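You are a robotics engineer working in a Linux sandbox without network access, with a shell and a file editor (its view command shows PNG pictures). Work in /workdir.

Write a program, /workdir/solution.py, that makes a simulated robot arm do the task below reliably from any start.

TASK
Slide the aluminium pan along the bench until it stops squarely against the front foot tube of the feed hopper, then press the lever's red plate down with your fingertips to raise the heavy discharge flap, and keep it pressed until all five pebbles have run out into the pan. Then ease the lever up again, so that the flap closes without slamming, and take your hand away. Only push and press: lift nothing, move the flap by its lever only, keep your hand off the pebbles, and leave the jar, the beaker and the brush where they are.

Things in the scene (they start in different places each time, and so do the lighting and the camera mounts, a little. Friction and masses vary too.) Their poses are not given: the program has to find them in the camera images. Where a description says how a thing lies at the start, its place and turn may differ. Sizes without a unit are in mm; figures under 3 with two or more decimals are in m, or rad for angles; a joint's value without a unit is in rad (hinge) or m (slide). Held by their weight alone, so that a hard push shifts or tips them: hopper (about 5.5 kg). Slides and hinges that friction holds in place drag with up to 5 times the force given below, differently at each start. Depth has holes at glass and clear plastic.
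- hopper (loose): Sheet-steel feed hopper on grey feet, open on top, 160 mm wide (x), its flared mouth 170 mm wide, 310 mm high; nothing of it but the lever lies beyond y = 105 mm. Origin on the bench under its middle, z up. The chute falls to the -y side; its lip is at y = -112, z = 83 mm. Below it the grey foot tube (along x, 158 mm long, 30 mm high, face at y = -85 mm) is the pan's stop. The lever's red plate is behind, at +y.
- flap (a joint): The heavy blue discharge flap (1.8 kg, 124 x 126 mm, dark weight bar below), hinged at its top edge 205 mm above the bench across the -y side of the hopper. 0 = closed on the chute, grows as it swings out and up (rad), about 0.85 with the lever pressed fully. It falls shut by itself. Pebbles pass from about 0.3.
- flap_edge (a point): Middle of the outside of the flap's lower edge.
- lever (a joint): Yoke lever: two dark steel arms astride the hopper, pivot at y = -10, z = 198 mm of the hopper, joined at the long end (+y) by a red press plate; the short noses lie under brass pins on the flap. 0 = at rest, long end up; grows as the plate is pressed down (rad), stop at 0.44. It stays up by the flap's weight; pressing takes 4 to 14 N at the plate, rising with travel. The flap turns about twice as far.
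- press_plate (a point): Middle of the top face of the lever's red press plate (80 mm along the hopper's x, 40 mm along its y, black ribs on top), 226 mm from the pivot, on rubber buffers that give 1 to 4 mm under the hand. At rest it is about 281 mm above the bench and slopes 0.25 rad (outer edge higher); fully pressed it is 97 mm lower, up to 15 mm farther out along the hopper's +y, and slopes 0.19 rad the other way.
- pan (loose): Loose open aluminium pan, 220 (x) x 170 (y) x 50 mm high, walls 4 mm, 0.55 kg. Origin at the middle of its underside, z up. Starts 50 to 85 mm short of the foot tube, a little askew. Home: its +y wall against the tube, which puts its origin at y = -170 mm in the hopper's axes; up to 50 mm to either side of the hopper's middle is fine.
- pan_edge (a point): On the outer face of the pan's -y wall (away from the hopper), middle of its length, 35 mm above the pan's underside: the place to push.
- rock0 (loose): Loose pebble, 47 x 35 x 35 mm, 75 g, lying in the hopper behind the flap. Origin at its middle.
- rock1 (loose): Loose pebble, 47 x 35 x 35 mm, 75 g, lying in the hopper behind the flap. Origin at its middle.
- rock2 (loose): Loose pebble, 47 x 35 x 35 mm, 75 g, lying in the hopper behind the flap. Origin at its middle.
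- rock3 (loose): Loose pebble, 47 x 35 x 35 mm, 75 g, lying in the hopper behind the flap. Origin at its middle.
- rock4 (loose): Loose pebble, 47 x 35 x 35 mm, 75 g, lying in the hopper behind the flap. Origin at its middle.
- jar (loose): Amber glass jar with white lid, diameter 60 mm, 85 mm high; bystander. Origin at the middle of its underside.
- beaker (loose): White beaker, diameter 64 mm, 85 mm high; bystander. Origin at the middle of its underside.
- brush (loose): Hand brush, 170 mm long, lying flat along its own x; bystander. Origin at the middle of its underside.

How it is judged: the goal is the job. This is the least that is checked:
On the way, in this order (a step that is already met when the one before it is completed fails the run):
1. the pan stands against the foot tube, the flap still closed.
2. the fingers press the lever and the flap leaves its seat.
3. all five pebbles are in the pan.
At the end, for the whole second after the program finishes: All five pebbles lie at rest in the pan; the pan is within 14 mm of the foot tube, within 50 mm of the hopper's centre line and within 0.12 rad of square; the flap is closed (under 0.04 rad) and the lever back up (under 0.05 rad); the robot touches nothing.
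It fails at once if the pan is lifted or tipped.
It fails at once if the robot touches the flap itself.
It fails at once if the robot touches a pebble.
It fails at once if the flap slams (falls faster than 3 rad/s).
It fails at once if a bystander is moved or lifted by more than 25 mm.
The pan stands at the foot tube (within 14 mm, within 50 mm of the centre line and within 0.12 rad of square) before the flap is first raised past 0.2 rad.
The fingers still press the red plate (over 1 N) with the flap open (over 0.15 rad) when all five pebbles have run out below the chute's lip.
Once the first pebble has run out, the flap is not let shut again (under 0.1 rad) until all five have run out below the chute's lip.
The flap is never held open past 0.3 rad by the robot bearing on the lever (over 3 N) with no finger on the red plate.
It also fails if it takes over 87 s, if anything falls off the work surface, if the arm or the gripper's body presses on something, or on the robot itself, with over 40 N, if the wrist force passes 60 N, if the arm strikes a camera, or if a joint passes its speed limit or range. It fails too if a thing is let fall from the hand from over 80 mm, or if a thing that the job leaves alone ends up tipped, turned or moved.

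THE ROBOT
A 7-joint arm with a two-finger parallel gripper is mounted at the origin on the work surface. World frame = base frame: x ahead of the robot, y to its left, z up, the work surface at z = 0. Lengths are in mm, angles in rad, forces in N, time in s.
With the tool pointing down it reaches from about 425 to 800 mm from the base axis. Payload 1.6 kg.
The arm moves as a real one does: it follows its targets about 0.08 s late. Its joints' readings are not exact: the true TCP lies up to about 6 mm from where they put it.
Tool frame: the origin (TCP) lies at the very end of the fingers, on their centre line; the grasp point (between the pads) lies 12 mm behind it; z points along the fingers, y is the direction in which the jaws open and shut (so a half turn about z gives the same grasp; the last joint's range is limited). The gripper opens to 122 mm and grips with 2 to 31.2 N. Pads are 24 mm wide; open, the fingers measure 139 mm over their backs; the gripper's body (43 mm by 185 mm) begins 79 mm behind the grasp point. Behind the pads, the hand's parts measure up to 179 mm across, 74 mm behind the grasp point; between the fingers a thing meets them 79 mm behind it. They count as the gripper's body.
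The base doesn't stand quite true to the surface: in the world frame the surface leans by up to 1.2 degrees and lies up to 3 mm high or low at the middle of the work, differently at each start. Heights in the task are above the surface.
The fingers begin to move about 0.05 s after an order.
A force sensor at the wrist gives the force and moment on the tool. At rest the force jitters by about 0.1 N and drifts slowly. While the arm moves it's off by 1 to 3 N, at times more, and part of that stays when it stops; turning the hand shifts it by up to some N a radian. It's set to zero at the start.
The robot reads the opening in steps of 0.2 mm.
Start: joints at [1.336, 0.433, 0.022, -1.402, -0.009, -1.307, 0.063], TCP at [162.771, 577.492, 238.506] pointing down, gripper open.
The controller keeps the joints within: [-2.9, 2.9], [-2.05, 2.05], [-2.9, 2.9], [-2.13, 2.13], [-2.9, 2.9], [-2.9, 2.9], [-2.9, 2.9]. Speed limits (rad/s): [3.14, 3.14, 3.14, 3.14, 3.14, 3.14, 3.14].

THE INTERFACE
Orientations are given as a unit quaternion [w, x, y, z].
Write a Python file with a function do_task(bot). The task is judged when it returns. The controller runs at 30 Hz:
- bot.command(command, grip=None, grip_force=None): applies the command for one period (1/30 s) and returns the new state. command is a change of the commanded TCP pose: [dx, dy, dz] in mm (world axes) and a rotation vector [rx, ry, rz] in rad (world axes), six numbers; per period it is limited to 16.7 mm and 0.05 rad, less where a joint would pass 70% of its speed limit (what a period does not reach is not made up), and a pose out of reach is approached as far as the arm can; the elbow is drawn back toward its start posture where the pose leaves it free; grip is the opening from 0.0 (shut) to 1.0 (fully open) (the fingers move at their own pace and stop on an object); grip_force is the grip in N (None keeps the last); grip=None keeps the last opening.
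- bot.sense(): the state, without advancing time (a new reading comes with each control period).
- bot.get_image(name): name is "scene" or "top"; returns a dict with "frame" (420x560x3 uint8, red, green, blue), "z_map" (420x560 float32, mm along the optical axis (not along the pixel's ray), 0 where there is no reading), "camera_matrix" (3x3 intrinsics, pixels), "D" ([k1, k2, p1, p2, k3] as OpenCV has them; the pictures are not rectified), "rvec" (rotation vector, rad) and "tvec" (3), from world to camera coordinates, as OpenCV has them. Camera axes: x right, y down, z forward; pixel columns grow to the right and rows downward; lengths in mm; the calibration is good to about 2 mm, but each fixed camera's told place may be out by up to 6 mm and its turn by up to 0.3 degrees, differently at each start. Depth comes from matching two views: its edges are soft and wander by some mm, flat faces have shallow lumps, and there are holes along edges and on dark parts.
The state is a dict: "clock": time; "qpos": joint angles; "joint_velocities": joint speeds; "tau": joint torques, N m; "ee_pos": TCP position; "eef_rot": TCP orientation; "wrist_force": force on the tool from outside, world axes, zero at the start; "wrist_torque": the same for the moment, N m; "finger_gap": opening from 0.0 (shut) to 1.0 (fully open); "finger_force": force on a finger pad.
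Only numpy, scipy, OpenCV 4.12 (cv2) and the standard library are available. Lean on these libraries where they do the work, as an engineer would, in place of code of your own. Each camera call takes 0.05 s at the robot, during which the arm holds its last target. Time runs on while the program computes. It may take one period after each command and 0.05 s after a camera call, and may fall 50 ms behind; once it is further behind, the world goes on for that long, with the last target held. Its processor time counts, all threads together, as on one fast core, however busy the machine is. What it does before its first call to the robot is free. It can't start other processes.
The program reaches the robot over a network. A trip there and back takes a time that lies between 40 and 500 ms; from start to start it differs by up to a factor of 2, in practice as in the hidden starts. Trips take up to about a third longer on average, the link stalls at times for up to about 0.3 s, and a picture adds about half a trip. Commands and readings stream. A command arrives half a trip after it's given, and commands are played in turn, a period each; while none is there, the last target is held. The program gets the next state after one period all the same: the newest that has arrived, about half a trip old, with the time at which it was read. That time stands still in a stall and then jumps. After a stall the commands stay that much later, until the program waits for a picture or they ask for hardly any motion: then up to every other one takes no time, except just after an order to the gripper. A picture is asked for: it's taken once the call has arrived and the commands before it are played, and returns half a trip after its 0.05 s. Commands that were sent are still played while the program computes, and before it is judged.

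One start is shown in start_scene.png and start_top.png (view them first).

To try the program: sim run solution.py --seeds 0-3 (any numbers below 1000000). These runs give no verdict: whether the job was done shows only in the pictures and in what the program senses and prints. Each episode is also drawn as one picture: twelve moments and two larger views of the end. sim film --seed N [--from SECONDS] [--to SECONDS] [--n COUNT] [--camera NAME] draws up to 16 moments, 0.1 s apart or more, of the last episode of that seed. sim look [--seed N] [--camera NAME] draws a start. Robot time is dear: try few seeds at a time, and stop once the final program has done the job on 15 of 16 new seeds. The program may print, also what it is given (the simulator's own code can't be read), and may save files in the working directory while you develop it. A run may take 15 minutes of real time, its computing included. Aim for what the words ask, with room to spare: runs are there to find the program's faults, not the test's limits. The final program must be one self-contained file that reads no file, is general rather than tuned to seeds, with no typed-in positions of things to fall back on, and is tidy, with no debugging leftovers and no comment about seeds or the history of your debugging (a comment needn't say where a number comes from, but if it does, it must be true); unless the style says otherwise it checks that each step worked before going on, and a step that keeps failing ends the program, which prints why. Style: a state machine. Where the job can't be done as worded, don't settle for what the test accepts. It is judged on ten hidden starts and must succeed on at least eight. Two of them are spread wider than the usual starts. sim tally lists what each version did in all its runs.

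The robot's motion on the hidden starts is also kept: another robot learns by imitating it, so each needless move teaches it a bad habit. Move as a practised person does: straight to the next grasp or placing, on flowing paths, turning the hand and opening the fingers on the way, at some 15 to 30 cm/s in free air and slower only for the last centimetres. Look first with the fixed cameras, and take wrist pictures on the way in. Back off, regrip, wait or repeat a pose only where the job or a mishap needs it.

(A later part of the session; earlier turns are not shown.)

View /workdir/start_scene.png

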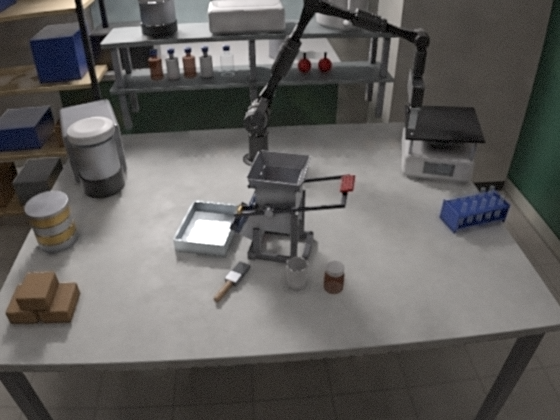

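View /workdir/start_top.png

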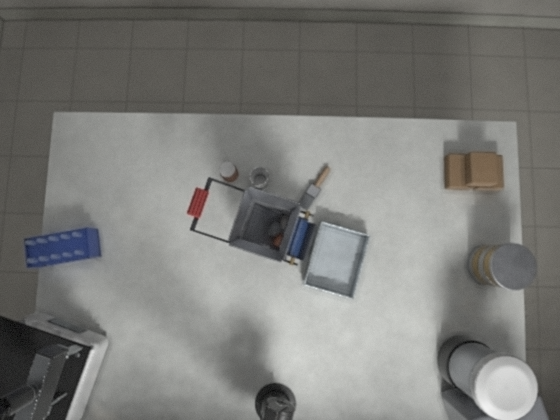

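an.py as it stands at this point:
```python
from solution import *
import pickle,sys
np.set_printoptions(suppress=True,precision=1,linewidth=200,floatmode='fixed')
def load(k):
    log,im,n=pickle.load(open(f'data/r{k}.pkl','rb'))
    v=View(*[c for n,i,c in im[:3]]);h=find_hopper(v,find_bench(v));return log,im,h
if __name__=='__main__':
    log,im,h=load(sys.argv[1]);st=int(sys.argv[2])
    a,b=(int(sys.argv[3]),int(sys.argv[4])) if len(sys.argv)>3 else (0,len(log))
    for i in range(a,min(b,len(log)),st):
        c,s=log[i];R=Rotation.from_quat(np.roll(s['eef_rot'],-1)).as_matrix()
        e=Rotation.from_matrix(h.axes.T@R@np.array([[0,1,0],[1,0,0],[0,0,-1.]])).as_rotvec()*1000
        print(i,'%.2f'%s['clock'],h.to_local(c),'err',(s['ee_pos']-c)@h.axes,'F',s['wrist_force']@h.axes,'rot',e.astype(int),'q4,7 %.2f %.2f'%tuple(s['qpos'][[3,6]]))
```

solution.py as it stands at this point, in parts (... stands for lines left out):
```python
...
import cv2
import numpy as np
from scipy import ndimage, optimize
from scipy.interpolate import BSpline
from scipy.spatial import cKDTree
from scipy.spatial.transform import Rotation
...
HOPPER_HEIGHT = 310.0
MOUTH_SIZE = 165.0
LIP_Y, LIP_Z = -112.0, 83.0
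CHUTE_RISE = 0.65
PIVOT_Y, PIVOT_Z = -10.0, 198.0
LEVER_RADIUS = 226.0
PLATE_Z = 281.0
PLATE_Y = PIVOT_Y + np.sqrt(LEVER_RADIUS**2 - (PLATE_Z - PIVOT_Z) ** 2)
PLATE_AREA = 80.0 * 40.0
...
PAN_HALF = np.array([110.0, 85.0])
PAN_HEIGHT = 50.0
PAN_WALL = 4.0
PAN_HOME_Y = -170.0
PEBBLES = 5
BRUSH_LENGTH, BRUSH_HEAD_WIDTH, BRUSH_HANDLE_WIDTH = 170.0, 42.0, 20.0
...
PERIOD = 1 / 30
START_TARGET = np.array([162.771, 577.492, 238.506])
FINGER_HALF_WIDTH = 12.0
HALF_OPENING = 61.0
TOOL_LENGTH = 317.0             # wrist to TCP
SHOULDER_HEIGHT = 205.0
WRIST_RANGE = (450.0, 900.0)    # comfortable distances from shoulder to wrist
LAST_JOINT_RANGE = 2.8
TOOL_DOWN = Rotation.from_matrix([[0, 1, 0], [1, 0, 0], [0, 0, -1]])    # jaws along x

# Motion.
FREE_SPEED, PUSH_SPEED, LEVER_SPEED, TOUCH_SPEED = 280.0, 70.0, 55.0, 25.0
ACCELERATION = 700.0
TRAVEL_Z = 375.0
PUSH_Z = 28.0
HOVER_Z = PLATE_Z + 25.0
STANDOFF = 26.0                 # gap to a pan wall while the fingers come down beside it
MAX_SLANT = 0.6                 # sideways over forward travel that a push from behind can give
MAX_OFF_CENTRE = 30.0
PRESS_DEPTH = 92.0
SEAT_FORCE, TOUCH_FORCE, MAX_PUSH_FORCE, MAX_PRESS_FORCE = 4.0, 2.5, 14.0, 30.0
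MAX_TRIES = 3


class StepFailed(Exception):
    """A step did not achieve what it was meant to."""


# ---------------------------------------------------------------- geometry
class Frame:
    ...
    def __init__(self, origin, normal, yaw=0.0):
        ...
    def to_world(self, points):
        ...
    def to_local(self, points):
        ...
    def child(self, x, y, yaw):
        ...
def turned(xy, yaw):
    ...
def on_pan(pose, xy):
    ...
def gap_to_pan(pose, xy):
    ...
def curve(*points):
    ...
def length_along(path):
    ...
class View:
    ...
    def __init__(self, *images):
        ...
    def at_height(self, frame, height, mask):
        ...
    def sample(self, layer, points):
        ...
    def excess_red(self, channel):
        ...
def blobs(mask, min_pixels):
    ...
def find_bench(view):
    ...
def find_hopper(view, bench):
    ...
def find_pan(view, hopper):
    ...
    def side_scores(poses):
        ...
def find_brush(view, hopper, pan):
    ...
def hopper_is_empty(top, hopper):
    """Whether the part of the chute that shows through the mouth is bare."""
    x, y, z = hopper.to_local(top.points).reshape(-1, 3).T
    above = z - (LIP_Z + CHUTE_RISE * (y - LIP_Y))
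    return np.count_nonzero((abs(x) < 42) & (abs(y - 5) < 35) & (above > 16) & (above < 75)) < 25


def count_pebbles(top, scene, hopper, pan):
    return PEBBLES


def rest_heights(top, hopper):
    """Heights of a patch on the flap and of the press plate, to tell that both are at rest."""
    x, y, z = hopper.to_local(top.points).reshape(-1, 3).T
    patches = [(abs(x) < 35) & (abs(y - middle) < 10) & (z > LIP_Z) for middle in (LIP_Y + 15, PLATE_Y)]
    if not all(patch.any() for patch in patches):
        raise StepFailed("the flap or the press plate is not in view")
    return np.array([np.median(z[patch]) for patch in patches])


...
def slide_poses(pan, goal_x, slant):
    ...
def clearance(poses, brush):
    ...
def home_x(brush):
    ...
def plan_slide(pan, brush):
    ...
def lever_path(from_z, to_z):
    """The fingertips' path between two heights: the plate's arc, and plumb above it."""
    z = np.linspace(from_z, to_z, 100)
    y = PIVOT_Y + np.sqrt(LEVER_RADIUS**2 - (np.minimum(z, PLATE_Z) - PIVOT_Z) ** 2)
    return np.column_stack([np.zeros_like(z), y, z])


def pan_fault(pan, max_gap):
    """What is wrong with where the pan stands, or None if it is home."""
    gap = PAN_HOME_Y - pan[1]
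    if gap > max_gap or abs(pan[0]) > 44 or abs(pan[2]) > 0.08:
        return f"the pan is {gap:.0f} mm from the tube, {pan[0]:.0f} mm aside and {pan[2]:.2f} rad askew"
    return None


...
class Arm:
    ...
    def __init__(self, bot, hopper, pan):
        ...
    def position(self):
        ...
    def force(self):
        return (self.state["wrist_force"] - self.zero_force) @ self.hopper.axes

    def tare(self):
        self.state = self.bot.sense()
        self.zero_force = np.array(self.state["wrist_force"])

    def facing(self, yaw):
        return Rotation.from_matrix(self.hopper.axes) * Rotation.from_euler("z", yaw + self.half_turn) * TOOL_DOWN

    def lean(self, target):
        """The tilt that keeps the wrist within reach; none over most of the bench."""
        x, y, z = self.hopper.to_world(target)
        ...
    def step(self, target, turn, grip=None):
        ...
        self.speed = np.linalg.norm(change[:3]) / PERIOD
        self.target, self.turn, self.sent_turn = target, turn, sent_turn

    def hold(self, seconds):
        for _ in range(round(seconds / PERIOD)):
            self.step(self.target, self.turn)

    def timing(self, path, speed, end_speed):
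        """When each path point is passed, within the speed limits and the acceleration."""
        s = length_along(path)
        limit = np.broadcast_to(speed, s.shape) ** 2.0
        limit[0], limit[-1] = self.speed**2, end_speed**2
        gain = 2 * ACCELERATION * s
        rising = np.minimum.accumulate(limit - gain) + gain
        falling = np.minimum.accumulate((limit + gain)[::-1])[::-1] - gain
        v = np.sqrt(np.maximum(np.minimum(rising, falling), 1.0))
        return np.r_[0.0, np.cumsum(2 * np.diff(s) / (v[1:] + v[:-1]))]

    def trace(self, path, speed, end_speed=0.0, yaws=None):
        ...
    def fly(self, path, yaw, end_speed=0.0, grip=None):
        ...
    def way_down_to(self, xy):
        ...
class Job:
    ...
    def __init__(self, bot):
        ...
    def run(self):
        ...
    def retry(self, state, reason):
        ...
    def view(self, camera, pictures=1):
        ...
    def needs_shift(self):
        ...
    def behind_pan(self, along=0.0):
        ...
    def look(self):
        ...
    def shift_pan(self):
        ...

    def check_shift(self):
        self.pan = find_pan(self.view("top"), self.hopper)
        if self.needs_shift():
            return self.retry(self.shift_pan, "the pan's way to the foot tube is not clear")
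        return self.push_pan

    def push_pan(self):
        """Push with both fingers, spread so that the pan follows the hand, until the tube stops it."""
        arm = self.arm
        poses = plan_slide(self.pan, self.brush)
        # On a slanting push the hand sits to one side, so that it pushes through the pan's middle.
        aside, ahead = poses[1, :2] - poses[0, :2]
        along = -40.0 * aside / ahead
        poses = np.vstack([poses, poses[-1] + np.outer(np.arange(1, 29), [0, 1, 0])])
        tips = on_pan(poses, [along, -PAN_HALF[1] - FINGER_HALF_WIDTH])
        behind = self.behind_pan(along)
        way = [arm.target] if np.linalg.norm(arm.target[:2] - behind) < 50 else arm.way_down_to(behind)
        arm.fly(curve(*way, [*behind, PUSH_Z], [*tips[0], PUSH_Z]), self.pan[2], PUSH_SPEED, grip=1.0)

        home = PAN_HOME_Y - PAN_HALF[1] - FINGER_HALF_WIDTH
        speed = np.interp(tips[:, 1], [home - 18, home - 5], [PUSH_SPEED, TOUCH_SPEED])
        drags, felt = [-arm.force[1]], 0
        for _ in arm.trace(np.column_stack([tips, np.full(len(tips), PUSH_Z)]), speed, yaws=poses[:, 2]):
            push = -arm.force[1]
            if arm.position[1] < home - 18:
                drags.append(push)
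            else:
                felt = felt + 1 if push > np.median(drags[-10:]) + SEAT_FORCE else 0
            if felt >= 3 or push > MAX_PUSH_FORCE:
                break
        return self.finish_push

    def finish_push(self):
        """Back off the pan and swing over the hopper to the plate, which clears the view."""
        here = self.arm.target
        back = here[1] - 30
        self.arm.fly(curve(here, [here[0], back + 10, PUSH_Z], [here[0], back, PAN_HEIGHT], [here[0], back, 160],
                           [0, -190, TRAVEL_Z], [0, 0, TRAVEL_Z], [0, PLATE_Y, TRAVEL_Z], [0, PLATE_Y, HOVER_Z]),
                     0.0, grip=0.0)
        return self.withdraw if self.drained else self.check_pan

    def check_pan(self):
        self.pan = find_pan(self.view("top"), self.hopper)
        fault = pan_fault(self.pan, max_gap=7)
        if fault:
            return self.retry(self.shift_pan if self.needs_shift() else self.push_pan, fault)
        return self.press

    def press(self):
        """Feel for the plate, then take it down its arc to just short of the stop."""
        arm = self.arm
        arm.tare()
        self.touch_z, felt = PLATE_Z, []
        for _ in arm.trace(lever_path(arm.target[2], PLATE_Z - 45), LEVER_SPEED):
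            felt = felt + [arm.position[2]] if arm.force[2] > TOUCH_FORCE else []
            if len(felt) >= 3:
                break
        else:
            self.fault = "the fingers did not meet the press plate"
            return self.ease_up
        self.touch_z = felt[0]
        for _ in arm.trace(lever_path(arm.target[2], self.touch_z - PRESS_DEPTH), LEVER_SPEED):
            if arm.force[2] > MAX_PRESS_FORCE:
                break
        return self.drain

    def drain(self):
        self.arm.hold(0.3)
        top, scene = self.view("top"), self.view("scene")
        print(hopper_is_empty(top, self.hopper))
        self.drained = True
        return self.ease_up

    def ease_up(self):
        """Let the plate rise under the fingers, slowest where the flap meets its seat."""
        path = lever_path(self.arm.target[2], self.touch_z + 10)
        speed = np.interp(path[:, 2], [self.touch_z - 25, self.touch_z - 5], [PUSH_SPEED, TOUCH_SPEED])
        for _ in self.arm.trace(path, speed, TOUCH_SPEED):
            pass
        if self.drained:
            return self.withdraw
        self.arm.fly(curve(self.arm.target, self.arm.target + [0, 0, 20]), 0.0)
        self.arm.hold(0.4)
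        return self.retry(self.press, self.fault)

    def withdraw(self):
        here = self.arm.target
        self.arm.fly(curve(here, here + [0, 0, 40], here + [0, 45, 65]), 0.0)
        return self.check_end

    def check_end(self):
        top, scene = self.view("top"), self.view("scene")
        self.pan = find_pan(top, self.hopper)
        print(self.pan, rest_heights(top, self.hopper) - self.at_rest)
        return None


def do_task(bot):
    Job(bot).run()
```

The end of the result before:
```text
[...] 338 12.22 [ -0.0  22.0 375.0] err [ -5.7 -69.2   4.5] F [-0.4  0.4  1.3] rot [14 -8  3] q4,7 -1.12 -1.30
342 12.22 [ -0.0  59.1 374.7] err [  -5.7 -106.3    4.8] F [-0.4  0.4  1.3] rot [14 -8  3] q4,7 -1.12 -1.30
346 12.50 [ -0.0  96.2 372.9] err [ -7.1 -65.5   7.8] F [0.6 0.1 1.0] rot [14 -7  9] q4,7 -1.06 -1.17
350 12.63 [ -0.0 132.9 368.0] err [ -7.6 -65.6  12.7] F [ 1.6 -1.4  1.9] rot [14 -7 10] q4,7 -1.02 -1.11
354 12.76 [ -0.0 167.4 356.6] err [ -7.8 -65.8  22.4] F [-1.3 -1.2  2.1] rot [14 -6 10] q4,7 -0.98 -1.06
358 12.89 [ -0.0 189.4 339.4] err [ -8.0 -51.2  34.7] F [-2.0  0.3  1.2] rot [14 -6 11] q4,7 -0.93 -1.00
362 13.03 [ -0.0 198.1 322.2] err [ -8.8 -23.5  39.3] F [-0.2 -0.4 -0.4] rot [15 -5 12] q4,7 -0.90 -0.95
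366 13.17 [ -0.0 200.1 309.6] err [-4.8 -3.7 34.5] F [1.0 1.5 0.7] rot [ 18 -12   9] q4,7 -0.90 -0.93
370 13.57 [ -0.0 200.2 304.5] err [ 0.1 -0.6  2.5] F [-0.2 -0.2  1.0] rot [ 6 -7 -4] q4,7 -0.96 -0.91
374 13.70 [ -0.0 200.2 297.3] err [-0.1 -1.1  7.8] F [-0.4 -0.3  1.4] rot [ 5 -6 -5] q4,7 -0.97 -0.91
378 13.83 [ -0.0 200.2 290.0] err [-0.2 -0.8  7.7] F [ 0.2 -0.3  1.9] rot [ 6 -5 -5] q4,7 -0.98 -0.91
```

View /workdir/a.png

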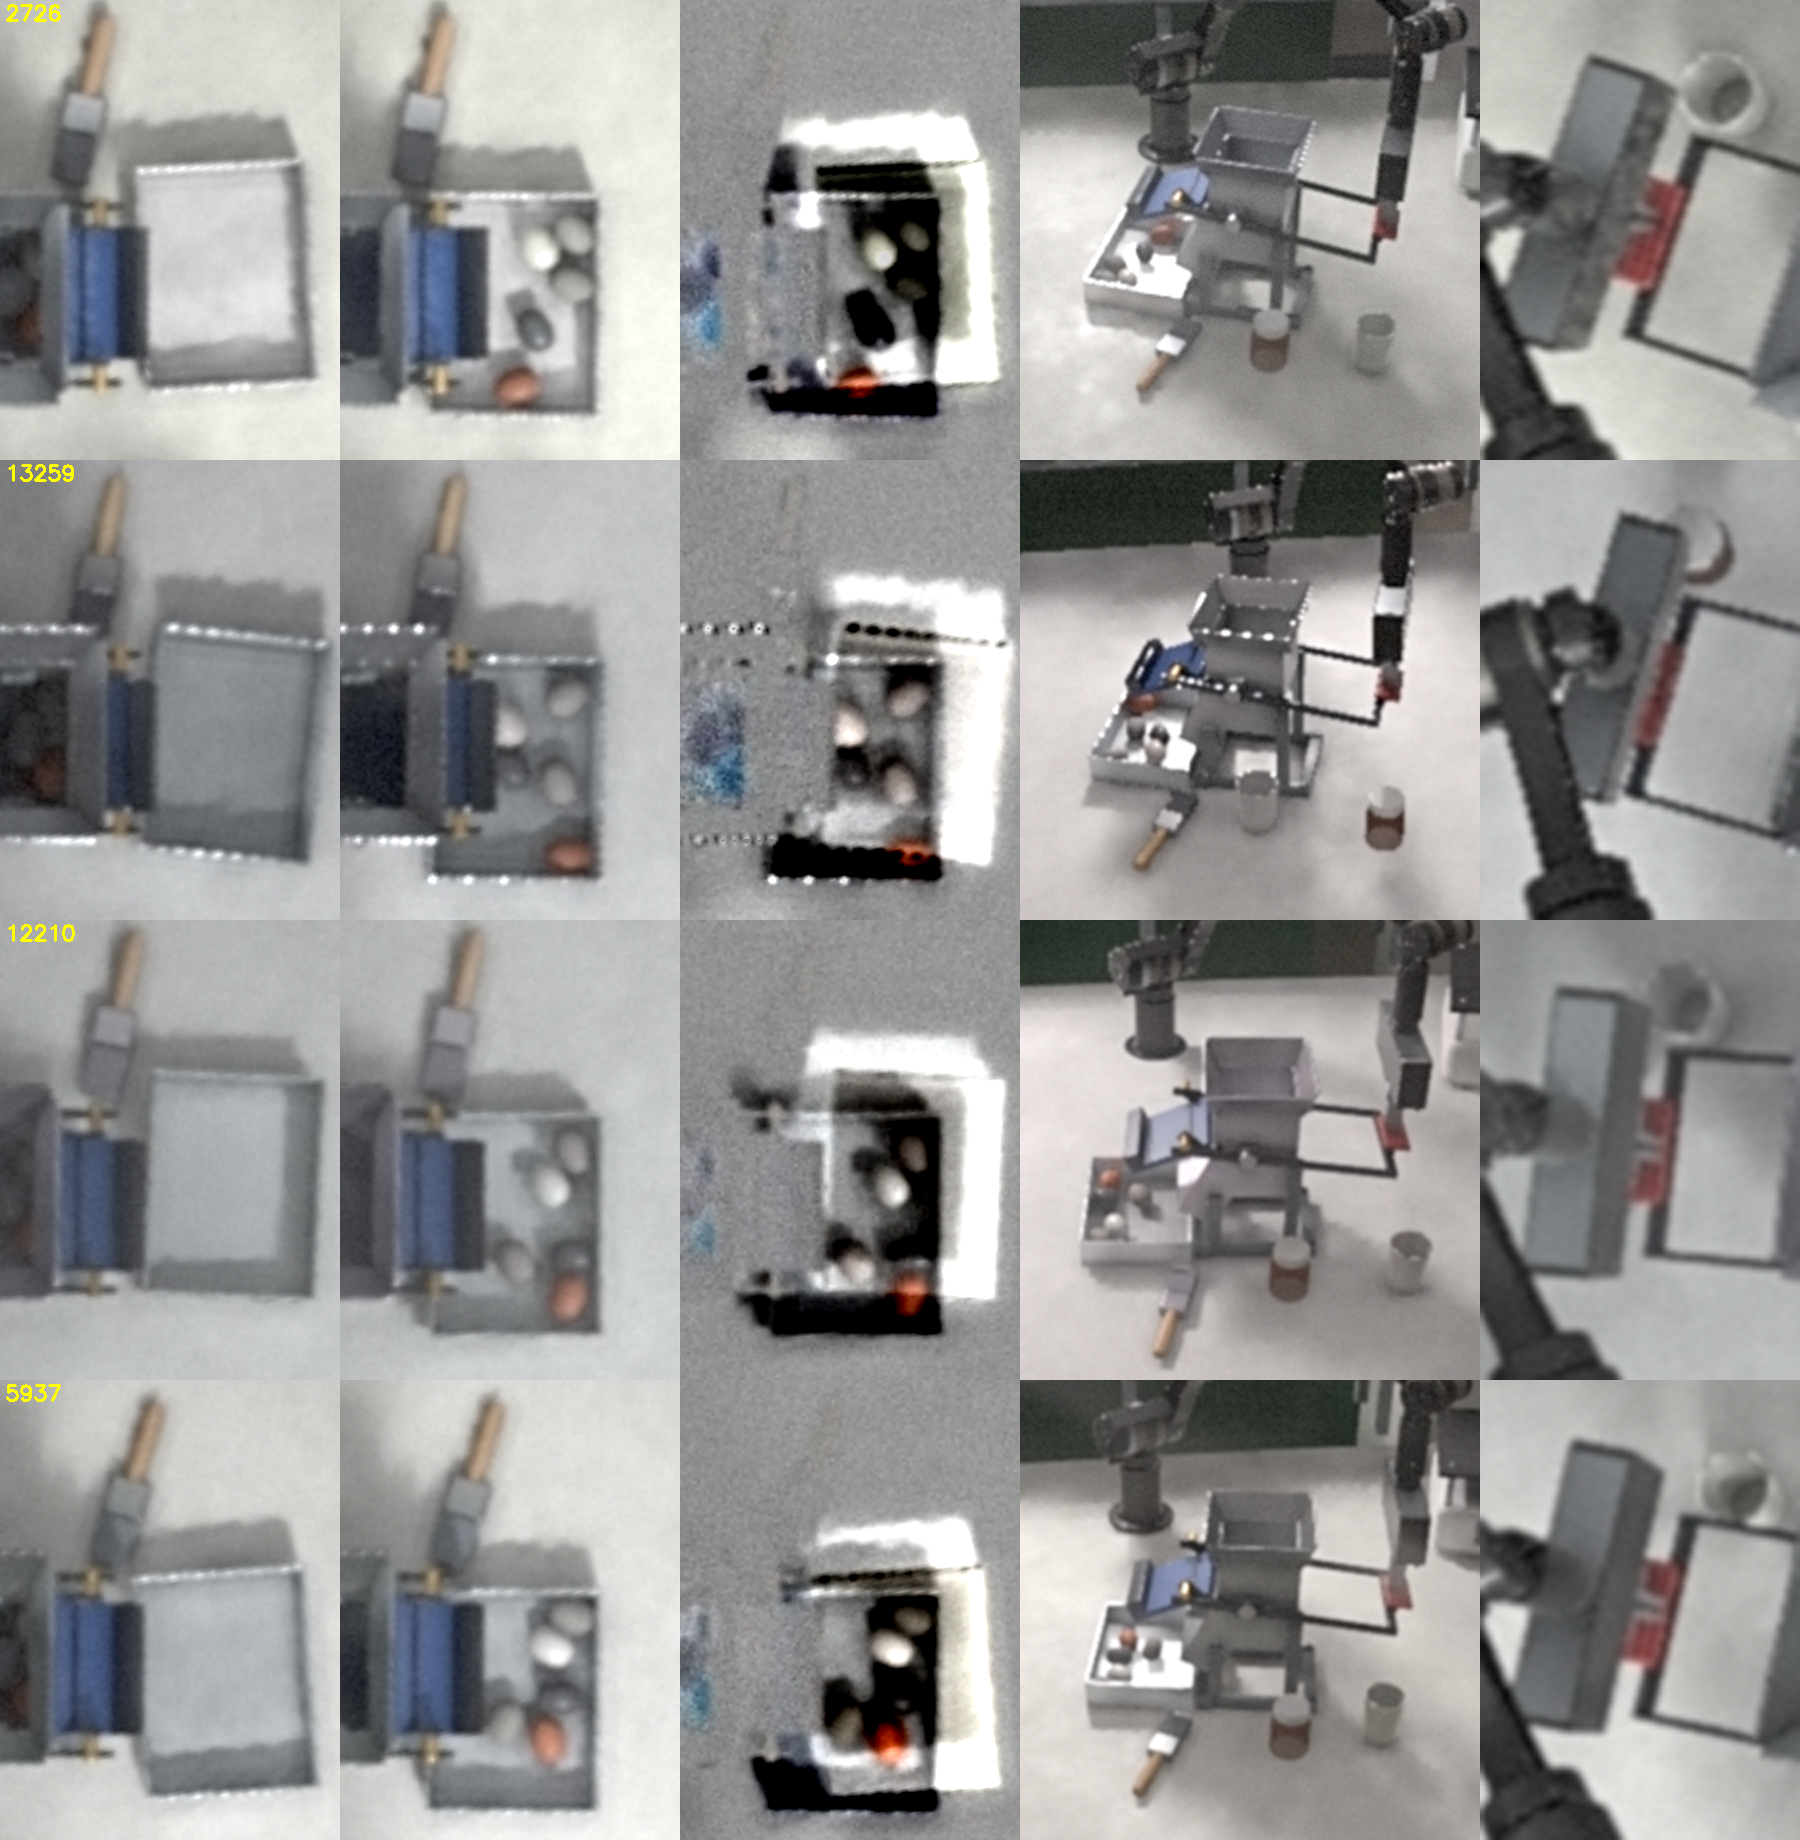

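```bash
cd /workdir; cat > ed.py <<'E'
s=open('solution.py').read()
def rep(a,b):
    global s
    assert s.count(a)==1,a
    s=s.replace(a,b)
def between(a,b,new):
    global s
    i=s.index(a);j=s.index(b,i);s=s[:i]+new+s[j:]
between('def count_pebbles','def rest_heights','''def near_pan(view, hopper, pan):
    """The points seen on and around the pan, in its axes."""
    points = hopper.child(*pan).to_local(view.points).reshape(-1, 3)
    return points[(abs(points[:, 0]) < 170) & (abs(points[:, 1] - 60) < 200) & (points[:, 2] < HOPPER_HEIGHT + 20)]


def aligned(points, reference):
    """Points shifted onto those of another camera, whose calibration differs a little."""
    tree, sample, shift = cKDTree(reference[::2]), points[::9], np.zeros(3)
    for radius in np.linspace(25, 7, 16):
        distance, nearest = tree.query(sample + shift, distance_upper_bound=radius)
        paired = np.isfinite(distance)
        target = tree.data[nearest[paired]]
        misses = target - sample[paired] - shift
        raised = target[:, 2] > 20
        if raised.any():
            shift += [*(1.5 * misses[raised, :2].mean(0)), misses[:, 2].mean()]
    return points + shift


def find_pebbles(top, scene, hopper, pan):
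    """Middles of the pebbles in the pan; the scene camera sees those under the flap."""
    from_top = near_pan(top, hopper, pan)
    points = np.vstack([from_top, aligned(near_pan(scene, hopper, pan), from_top)])
    points = points[(abs(points[:, :2]) < PAN_HALF - 13).all(1) & (points[:, 2] < PAN_HEIGHT + 20)]
    crowns, floor = points[points[:, 2] > 25, :2], cKDTree(points[points[:, 2] < 14, :2])
    pebbles = []
    while len(crowns):
        # Stray points along depth edges hang over bare floor; a pebble's crown does not.
        support = cKDTree(crowns).query_ball_point(crowns, 14, return_length=True)
        support = support - 2 * floor.query_ball_point(crowns, 10, return_length=True)
        if support.max() < 12:
            break
        pebbles.append(crowns[np.argmax(support)])
        crowns = crowns[np.linalg.norm(crowns - pebbles[-1], axis=1) > 27]
    return pebbles


''')
rep("(z > LIP_Z) for middle in (LIP_Y + 15, PLATE_Y)]","(z > LIP_Z) & (z < HOVER_Z)\n               for middle in (LIP_Y + 15, PLATE_Y)]")
open('solution.py','w').write(s)
E
python3 ed.py
cat > t7.py <<'E'
import solution,time
from an import *
src=open('solution.py').read().replace("        if support.max() <","        SUP.append(int(support.max()))\n        if support.max() <");SUP=[];exec(src)
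o=[]
for k in sys.argv[1:]:
    log,im,n=pickle.load(open(f'data/r{k}.pkl','rb'));v=View(im[0][2]);h=find_hopper(v,find_bench(v))
    prs=[(im[j-1][2],im[j][2]) for j in range(2,len(im)) if im[j][0]=='scene' and im[j-1][0]=='top'][-2:]
    for a,b in prs:
        t,s=View(a),View(b);p=find_pan(t,h);SUP.clear();t0=time.process_time();pb=find_pebbles(t,s,h,p);dt=time.process_time()-t0
        A=near_pan(t,h,p);B0=near_pan(s,h,p);B=aligned(B0,A);print(k,len(pb),SUP,(B-B0)[0],hopper_is_empty(t,h),round(dt,2))
        for P in (A,B):
            I=np.zeros((330,250,3),np.uint8);P=P[P[:,2]<70]
            C=cv2.applyColorMap(np.clip(P[:,2]*4+20,0,255).astype(np.uint8)[:,None],cv2.COLORMAP_TURBO)[:,0]
            for q,c in zip(P,C): cv2.circle(I,(int(125-q[1]*1.35),int(165-q[0]*1.35)),1,c.tolist(),-1)
            for q in pb: cv2.circle(I,(int(125-q[1]*1.35),int(165-q[0]*1.35)),25,(255,255,255),1)
            o.append(I)
while len(o)%8:o.append(o[0]*0)
cv2.imwrite('a.png',np.vstack([np.hstack(o[i:i+8]) for i in range(0,len(o),8)]))
E
python3 t7.py 2726 13259 12210 5937 26131
cat > t8.py <<'E'
from an import *
for k in sys.argv[1:]:
    log,im,h=load(k);r=[]
    for n,i,c in im[3:]:
        if n=='top': r.append(find_pan(View(c),h)[1])
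    print(k,np.array(r))
E
python3 t8.py 2726 13259 12210 5937
```

View /workdir/a.png

```text
2726 5 [87, 84, 80, 30, 25, 11] [ 9.4  0.9 -4.7] True 0.02
2726 5 [89, 81, 79, 66, 65, 10] [ 9.6 -2.5 -4.3] True 0.02
13259 5 [55, 33, 32, 29, 22, 11] [ 1.0 -6.8  5.9] True 0.02
13259 7 [77, 76, 65, 47, 34, 19, 15, -1] [ 0.2 -7.2  3.9] True 0.02
12210 5 [84, 60, 51, 40, 19, 5] [-4.7 -2.1  5.9] True 0.02
12210 5 [87, 60, 59, 50, 45, -5] [-4.5 -4.5  5.8] True 0.02
5937 5 [95, 77, 55, 35, 25, 11] [-6.9 -7.1 -4.5] True 0.02
5937 5 [96, 79, 78, 63, 39, -7] [-6.0 -6.1 -5.3] True 0.02
26131 4 [58, 56, 23, 23, 11] [-5.4  6.7  7.5] True 0.02
26131 5 [62, 47, 44, 37, 35, -3] [-4.4  8.7  6.6] True 0.02
2726 [-171.0 -172.1 -171.2]
13259 [-171.0 -172.3 -172.7]
12210 [-227.3 -169.6 -176.3 -177.0]
5937 [-224.0 -171.5 -174.1 -173.8]
```

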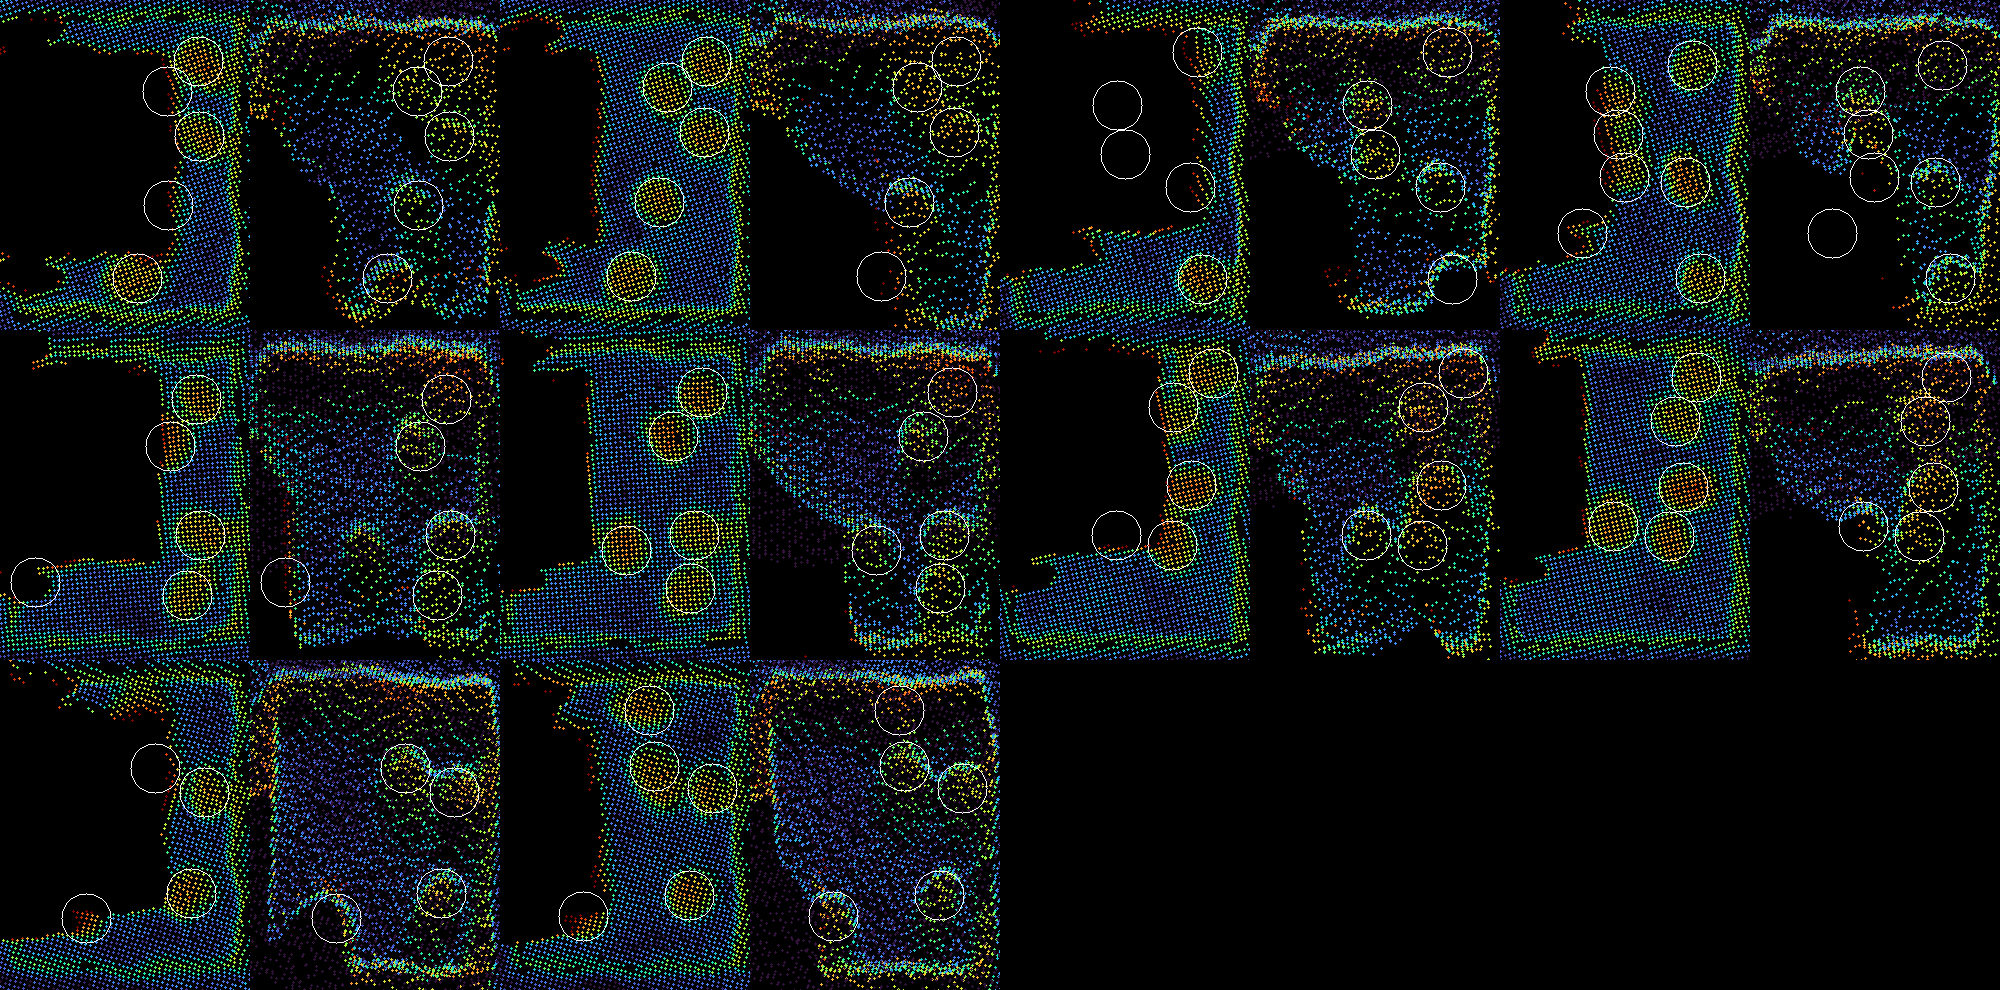

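```bash
cd /workdir; head -8 ed.py > edlib.py; cat edlib.py > ed.py; cat >> ed.py <<'E'
between('def near_pan','def aligned','''def near_pan(view, hopper, pan):
    """The points seen on and around the pan, in its axes, without the soft edges of tall things."""
    points = hopper.child(*pan).to_local(view.points)
    x, y, z = np.moveaxis(points, -1, 0)
    tall = z > PAN_HEIGHT + 15
    fringe = ndimage.binary_dilation(tall, iterations=2) & ~tall
    return points[(abs(x) < 170) & (abs(y - 60) < 200) & (z < HOPPER_HEIGHT + 20) & ~fringe]


''')
rep("(points[:, 2] < PAN_HEIGHT + 20)]","(points[:, 2] < PAN_HEIGHT + 5)]")
rep("points[points[:, 2] > 25, :2]","points[points[:, 2] > 23, :2]")
rep("MAX_TRIES = 3\n","MAX_LEAD = 15.0                 # how far the target may run ahead of the hand at the foot tube\nMAX_TRIES = 3\n")
between('    def push_pan','def do_task','''    def push_pan(self):
        """Push with both fingers, spread so that the pan follows the hand, until the tube stops it."""
        arm = self.arm
        poses = plan_slide(self.pan, self.brush)
        # On a slanting push the hand sits to one side, so that it pushes through the pan's middle,
        # and leads a little, because the pan trails it.
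        aside, ahead = poses[1, :2] - poses[0, :2]
        along = -40.0 * aside / ahead
        poses[:, 0] += 0.1 * (poses[:, 0] - poses[0, 0])
        poses = np.vstack([poses, poses[-1] + np.outer(np.arange(1, 31), [0, 1, 0])])
        tips = on_pan(poses, [along, -PAN_HALF[1] - FINGER_HALF_WIDTH])
        behind = self.behind_pan(along)
        way = [arm.target] if np.linalg.norm(arm.target[:2] - behind) < 50 else arm.way_down_to(behind)
        arm.fly(curve(*way, [*behind, PUSH_Z], [*tips[0], PUSH_Z]), self.pan[2], PUSH_SPEED, grip=1.0)

        home = PAN_HOME_Y - PAN_HALF[1] - FINGER_HALF_WIDTH
        speed = np.interp(tips[:, 1], [home - 18, home - 5], [PUSH_SPEED, TOUCH_SPEED])
        drags, felt = [-arm.force[1]], 0
        for _ in arm.trace(np.column_stack([tips, np.full(len(tips), PUSH_Z)]), speed, yaws=poses[:, 2]):
            if arm.target[1] > home:
                arm.catch_up(np.median(drags[-10:]) + SEAT_FORCE)
            push = -arm.force[1]
            if arm.position[1] < home - 18:
                drags.append(push)
            else:
                felt = felt + 1 if push > np.median(drags[-10:]) + SEAT_FORCE else 0
            if felt >= 2 or push > MAX_PUSH_FORCE:
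                break
        return self.leave_pan if self.drained else self.reach_plate

    def way_off_pan(self):
        """Points shaping a path that unloads the pan before it rises, so as not to lift its wall."""
        return list(self.arm.target + [[0, 0, 0], [0, -12, 0], [0, -24, 0], [0, -34, 20], [0, -34, 130]])

    def reach_plate(self):
        over = [[0, y, TRAVEL_Z] for y in (PAN_HOME_Y - 20, 0, PLATE_Y)]
        self.arm.fly(curve(*self.way_off_pan(), *over, [0, PLATE_Y, HOVER_Z]), 0.0, grip=0.0)
        return self.check_pan

    def check_pan(self):
        """With the arm out of the view, make sure that the pan is home before the flap opens."""
        self.pan = find_pan(self.view("top"), self.hopper)
        if pan_fault(self.pan):
            return self.recheck_pan
        return self.press

    def recheck_pan(self):
        """Take a closer look at a doubtful pan, and push it again if it is indeed not home."""
        self.pan = find_pan(self.view("top", 3), self.hopper)
        fault = pan_fault(self.pan)
        if fault:
            return self.retry(self.shift_pan if self.needs_shift() and not self.drained else self.push_pan, fault)
        return self.finish if self.drained else self.press

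    def press(self):
        """Feel for the plate, then take it down its arc to just short of the stop."""
        arm = self.arm
        arm.tare()
        self.touch_z, felt = PLATE_Z, []
        for _ in arm.trace(lever_path(arm.target[2], PLATE_Z - 60), LEVER_SPEED):
            touching = arm.force[2] > TOUCH_FORCE and arm.position[2] < PLATE_Z + 18
            felt = felt + [arm.position[2]] if touching else []
            if len(felt) >= 3:
                self.touch_z = max(felt[0], PLATE_Z - 18)
                self.lower_plate()
                return self.drain
        self.fault = "the fingers did not meet the press plate"
        return self.ease_up

    def lower_plate(self):
        """Go slower where the pebbles start to pass, so that they do not all rush the pan at once."""
        path = lever_path(self.arm.target[2], self.touch_z - PRESS_DEPTH)
        speed = np.interp(self.touch_z - path[:, 2], [15, 25, 50, 65], [LEVER_SPEED, POUR_SPEED, POUR_SPEED, LEVER_SPEED])
        for _ in self.arm.trace(path, speed):
            if self.arm.force[2] > MAX_PRESS_FORCE:
                break

    def drain(self):
        """Keep the plate down until the hopper is bare and the pebbles are in the pan."""
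        # The open flap can hide a pebble from both cameras, so after a longer wait one may be unseen.
        for wait, enough in ((0.3, PEBBLES), (0.8, PEBBLES - 1)):
            self.arm.hold(wait)
            if self.arm.force[2] < TOUCH_FORCE:
                self.fault = "the fingers slipped off the press plate"
                return self.ease_up
            top, scene = self.view("top"), self.view("scene")
            seen = len(find_pebbles(top, scene, self.hopper, self.pan))
            self.drained = hopper_is_empty(top, self.hopper)
            if self.drained and seen >= enough:
                return self.ease_up
        self.fault = "pebbles seem to be stuck in the hopper"
        return self.retry(self.rock_lever, self.fault) or self.ease_up

    def rock_lever(self):
        """Lower the flap part of the way and raise it again, to loosen a jam."""
        for _ in self.arm.trace(lever_path(self.arm.target[2], self.touch_z - PRESS_DEPTH / 2), PUSH_SPEED):
            pass
        self.lower_plate()
        return self.drain

    def ease_up(self):
        """Let the plate rise under the fingers, slowest where the flap meets its seat."""
        path = lever_path(self.arm.target[2], self.touch_z + 10)
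        speed = np.interp(path[:, 2], [self.touch_z - 25, self.touch_z - 5], [PUSH_SPEED, TOUCH_SPEED])
        for _ in self.arm.trace(path, speed, TOUCH_SPEED):
            pass
        return self.withdraw

    def withdraw(self):
        here = self.arm.target
        self.arm.fly(curve(here, here + [0, 0, 40], here + [0, 45, 65]), 0.0)
        return self.check_end if self.drained else self.retry(self.return_to_plate, self.fault)

    def return_to_plate(self):
        """Find the plate afresh, in case the hopper has shifted, and come back over it."""
        top = self.view("top", 3)
        self.hopper = find_hopper(top, find_bench(top))
        self.arm.rebase(self.hopper)
        self.drained = False
        here = self.arm.target
        self.arm.fly(curve(here, [0, PLATE_Y, here[2]], [0, PLATE_Y, HOVER_Z]), 0.0)
        return self.check_pan

    def check_end(self):
        top, scene = self.view("top"), self.view("scene")
        if (abs(rest_heights(top, self.hopper) - self.at_rest) > [15, 7]).any():
            raise StepFailed("the flap and the lever are not back at rest")
        self.pan = find_pan(top, self.hopper)
        seen = len(find_pebbles(top, scene, self.hopper, self.pan))
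        if seen < PEBBLES - 2 or not hopper_is_empty(top, self.hopper):
            return self.retry(self.return_to_plate, "pebbles are missing from the pan")
        if seen < PEBBLES:
            print(f"Only {seen} pebbles show in the pan; the chute hides a part of it.")
        return self.recheck_pan if pan_fault(self.pan) else self.finish

    def leave_pan(self):
        self.arm.fly(curve(*self.way_off_pan()[:-1], self.arm.target + [0, -130, 120]), 0.0)
        return self.recheck_pan

    def finish(self):
        print("Done: the pan is at the foot tube, the hopper is bare and the flap is closed.")


''')
rep("FREE_SPEED, PUSH_SPEED, LEVER_SPEED, TOUCH_SPEED = 280.0, 70.0, 55.0, 25.0","FREE_SPEED, PUSH_SPEED, LEVER_SPEED, POUR_SPEED, TOUCH_SPEED = 280.0, 70.0, 55.0, 32.0, 25.0")
rep("14.0, 30.0","14.0, 24.0")
rep('''    def facing(self''','''    def rebase(self, hopper):
        self.target = hopper.to_local(self.hopper.to_world(self.target))
        self.hopper = hopper

    def facing(self''')
rep('''    def timing(self''','''    def catch_up(self, enough_force):
        """Pause a push whose target is far ahead of the readings, as when the link stalls."""
        for _ in range(round(0.5 / PERIOD)):
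            if self.target[1] - self.position[1] < MAX_LEAD or -self.force[1] > enough_force:
                return
            self.step(self.target, self.turn)

    def timing(self''')
rep("def pan_fault(pan, max_gap):","def pan_fault(pan):")
rep("gap > max_gap","gap > 8")
open('solution.py','w').write(s)
E
python3 ed.py; python3 t7.py 2726 13259 12210 5937 26131
cat >> harness.py <<'E'
_fp=find_pebbles
def find_pebbles(*a):
    r=_fp(*a); print('      pebbles',len(r)); return r
_wrap('recheck_pan')
E
cat solution.py harness.py > dev.py; sim run dev.py --seeds 1,3,4,5,6,8 | grep -v drawn
```

```text
2726 6 [89, 88, 78, 30, 24, 12, 9] [ 9.5 -0.2 -4.3] True 0.02
2726 5 [86, 86, 80, 70, 60, 11] [ 9.7 -3.5 -4.0] True 0.02
13259 5 [58, 34, 27, 23, 17, 7] [ 1.3 -5.3  4.2] True 0.02
13259 6 [81, 80, 65, 49, 30, 19, 10] [ 0.1 -7.1  3.6] True 0.02
12210 4 [87, 59, 55, 39, 6] [-5.4 -0.8  6.7] True 0.02
12210 5 [88, 68, 61, 55, 52, -5] [-5.2 -2.8  5.9] True 0.03
5937 5 [96, 78, 52, 30, 17, 8] [-6.9 -8.6 -5.1] True 0.02
5937 5 [98, 79, 76, 65, 38, 1] [-5.9 -6.9 -5.4] True 0.03
26131 3 [64, 59, 25, 8] [-5.4  6.8  6.8] True 0.03
26131 5 [72, 57, 53, 36, 17, -6] [-5.4  9.4  7.1] True 0.03
seed 1: ran (26.32 s, 0.28 s of it while the program computed)
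  peaks (forces smoothed over 0.04 s; joint_speed as a share of its limit): {'wrist_N': 13.67, 'joint_speed': 0.27}
  printed:
      look         t=0.5 i=0 pos [-286.  574.  223.] F [-0.3  0.7  0. ] pan [  -6. -237.    0.] ('goal', np.float64(-30.0))
      push_pan     t=7.0 i=195 pos [ -14. -273.   29.] F [ 2.1 -4.1 -2.2] pan [  -6. -237.    0.] 
      check_pan    t=10.4 i=296 pos [ -2. 204. 318.] F [ 0.7  0.7 -0.1] pan [ -26.81 -168.5     0.01] 
      press        t=13.3 i=380 pos [  1. 216. 196.] F [-3.3 -0.2 13.5] pan [ -26.81 -168.5     0.01] 276
          pebbles 3
          pebbles 3
    Trying again (rock_lever): pebbles seem to be stuck in the hopper
      drain        t=14.7 i=413 pos [  1. 216. 190.] F [-2.6  0.5 13.6] pan [ -26.81 -168.5     0.01] 
          pebbles 3
          pebbles 3
    Trying again (rock_lever): pebbles seem to be stuck in the hopper
      drain        t=18.1 i=500 pos [  1. 216. 190.] F [-3.2  0.4 12.9] pan [ -26.81 -168.5     0.01] 
          pebbles 3
          pebbles 3
    Giving up (rock_lever): pebbles seem to be stuck in the hopper
      drain        t=21.5 i=587 pos [  1. 216. 190.] F [-3.3  0.2 12.9] pan [ -26.81 -168.5     0.01] 
      ease_up      t=23.9 i=651 pos [ -1. 201. 278.] F [0.4 0.1 0.3] pan [ -26.81 -168.5     0.01] 
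          pebbles 5
      check_end    t=24.7 i=673 pos [ -1. 237. 353.] F [0.3 1.2 0.2] pan [ -28.   -171.14   -0.  ] 
    Done: the pan is at the foot tube, the hopper is bare and the flap is closed.
    log 26131
seed 3: ran (20.23 s, 0.28 s of it while the program computed)
  peaks (forces smoothed over 0.04 s; joint_speed as a share of its limit): {'wrist_N': 13.1, 'joint_speed': 0.24}
  printed:
      look         t=0.6 i=0 pos [-269.  519.  237.] F [ 0.2 -0.1  0.5] pan [ -18.95 -240.97   -0.09] ('goal', np.float64(-28.0))
      push_pan     t=7.5 i=205 pos [ -23. -260.   29.] F [ 2.  -5.5 -1.9] pan [ -18.95 -240.97   -0.09] 
      check_pan    t=10.8 i=305 pos [ -1. 201. 322.] F [-0.7  1.2 -0.4] pan [ -28.01 -171.      0.  ] 
      press        t=13.8 i=389 pos [  0. 218. 197.] F [-3.8 -1.6 13. ] pan [ -28.01 -171.      0.  ] 274
          pebbles 4
          pebbles 5
      drain        t=15.3 i=422 pos [  0. 218. 187.] F [-1.4  0.  12.9] pan [ -28.01 -171.      0.  ] 
      ease_up      t=17.7 i=486 pos [  0. 203. 275.] F [1.2 1.  2.3] pan [ -28.01 -171.      0.  ] 
          pebbles 6
      check_end    t=18.5 i=508 pos [ -1. 236. 349.] F [-0.9  1.1  0.7] pan [ -28.05 -173.41    0.03] 
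    Done: the pan is at the foot tube, the hopper is bare and the flap is closed.
    log 11366
seed 4: ran (20.14 s, 0.26 s of it while the program computed)
  peaks (forces smoothed over 0.04 s; joint_speed as a share of its limit): {'wrist_N': 14.04, 'joint_speed': 0.3}
  printed:
      look         t=0.5 i=0 pos [-504.  494.  239.] F [-0.1  0.3  0.9] pan [   1.34 -244.5    -0.08] ('goal', np.float64(-22.0))
      push_pan     t=7.8 i=217 pos [ -11. -265.   29.] F [ 1.8 -6.5 -1.1] pan [   1.34 -244.5    -0.08] 
      check_pan    t=11.1 i=317 pos [ -4. 200. 337.] F [ 0. -0.  1.] pan [ -21.1  -174.91   -0.02] 
      press        t=13.9 i=393 pos [  0. 215. 210.] F [-3.4 -2.3 13.1] pan [ -21.1  -174.91   -0.02] 291
          pebbles 4
          pebbles 5
      drain        t=15.3 i=426 pos [  0. 215. 204.] F [-2.3 -1.4 13.5] pan [ -21.1  -174.91   -0.02] 
      ease_up      t=17.7 i=489 pos [  0. 201. 289.] F [0.5 0.  5. ] pan [ -21.1  -174.91   -0.02] 
          pebbles 5
      check_end    t=18.4 i=511 pos [ -1. 229. 362.] F [-0.7 -0.8  1. ] pan [ -22.71 -177.52   -0.05] 
    Done: the pan is at the foot tube, the hopper is bare and the flap is closed.
    log 12760
seed 5: ran (20.01 s, 0.25 s of it while the program computed)
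  peaks (forces smoothed over 0.04 s; joint_speed as a share of its limit): {'wrist_N': 14.35, 'joint_speed': 0.24}
  printed:
      look         t=0.5 i=0 pos [-510.  442.  224.] F [0.2 0.3 1.2] pan [ -26.58 -242.35   -0.12] ('goal', np.float64(-24.0))
      push_pan     t=7.5 i=209 pos [ -27. -264.   29.] F [ 1.7 -6.7 -0.7] pan [ -26.58 -242.35   -0.12] 
      check_pan    t=10.8 i=309 pos [ -2. 203. 324.] F [-0.1  0.7 -0.2] pan [ -23.06 -170.65   -0.04] 
      press        t=13.8 i=391 pos [  1. 216. 200.] F [-3.7 -1.9 12.9] pan [ -23.06 -170.65   -0.04] 278
          pebbles 4
          pebbles 5
      drain        t=15.1 i=424 pos [  1. 216. 194.] F [-2.9 -1.4 12.2] pan [ -23.06 -170.65   -0.04] 
      ease_up      t=17.6 i=488 pos [  1. 202. 277.] F [-0.2 -0.8  4. ] pan [ -23.06 -170.65   -0.04] 
          pebbles 5
      check_end    t=18.4 i=510 pos [ -2. 238. 354.] F [-1.1  1.4  0.2] pan [ -24.54 -173.91   -0.02] 
    Done: the pan is at the foot tube, the hopper is bare and the flap is closed.
    log 9299
seed 6: ran (23.02 s, 0.26 s of it while the program computed)
  peaks (forces smoothed over 0.04 s; joint_speed as a share of its limit): {'wrist_N': 14.81, 'joint_speed': 0.25}
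  printed:
      look         t=0.6 i=0 pos [-468.  429.  221.] F [0.3 0.  0.8] pan [  24.02 -230.5    -0.04] ('goal', np.float64(-12.0))
      shift_pan    t=7.3 i=201 pos [ -15. -354.   86.] F [-0.7 -0.7  2.4] pan [ -12.   -230.5    -0.04] 
      check_shift  t=7.3 i=201 pos [ -15. -354.   86.] F [-0.7 -0.7  2.4] pan [ -11.49 -227.3    -0.05] ('goal', np.float64(-12.0))
      push_pan     t=10.0 i=271 pos [ -12. -259.   29.] F [ 1.3 -5.5 -0.9] pan [ -11.49 -227.3    -0.05] 
      check_pan    t=13.3 i=371 pos [ -2. 201. 330.] F [-0.9 -0.5  0.1] pan [ -13.61 -170.04   -0.01] 
      press        t=16.3 i=454 pos [  1. 216. 210.] F [-3.2 -2.3 12.7] pan [ -13.61 -170.04   -0.01] 276
          pebbles 4
          pebbles 4
      drain        t=18.0 i=487 pos [  1. 217. 193.] F [-2.5 -0.6 13.8] pan [ -13.61 -170.04   -0.01] 
      ease_up      t=20.4 i=551 pos [  1. 203. 272.] F [-0.1  0.3  5.7] pan [ -13.61 -170.04   -0.01] 
          pebbles 5
      check_end    t=21.2 i=573 pos [  3. 219. 343.] F [-0.1 -0.5 -0. ] pan [ -14.   -171.82    0.  ] 
    Done: the pan is at the foot tube, the hopper is bare and the flap is closed.
    log 12210
seed 8: ran (20.64 s, 0.24 s of it while the program computed)
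  peaks (forces smoothed over 0.04 s; joint_speed as a share of its limit): {'wrist_N': 13.7, 'joint_speed': 0.27}
  printed:
      look         t=0.6 i=0 pos [-225.  524.  237.] F [ 0.2  0.2 -0.2] pan [  22.05 -242.99   -0.03] ('goal', np.float64(-20.0))
      push_pan     t=7.7 i=215 pos [  -2. -264.   29.] F [ 2.2 -6.4 -2.4] pan [  22.05 -242.99   -0.03] 
      check_pan    t=11.0 i=316 pos [ -5. 177. 356.] F [ 1.4  0.4 -0.5] pan [ -13.6  -172.14   -0.01] 
      press        t=14.2 i=397 pos [  1. 215. 201.] F [-4.1 -1.2 13.9] pan [ -13.6  -172.14   -0.01] 282
          pebbles 4
          pebbles 4
      drain        t=15.7 i=430 pos [  1. 215. 194.] F [-2.2 -0.4 13.9] pan [ -13.6  -172.14   -0.01] 
      ease_up      t=18.1 i=494 pos [  1. 200. 283.] F [0.7 0.9 2. ] pan [ -13.6  -172.14   -0.01] 
          pebbles 5
      check_end    t=18.8 i=516 pos [  1. 224. 351.] F [0.6 0.4 1.3] pan [ -14.65 -172.81   -0.02] 
    Done: the pan is at the foot tube, the hopper is bare and the flap is closed.
    log 27140
6 run
```

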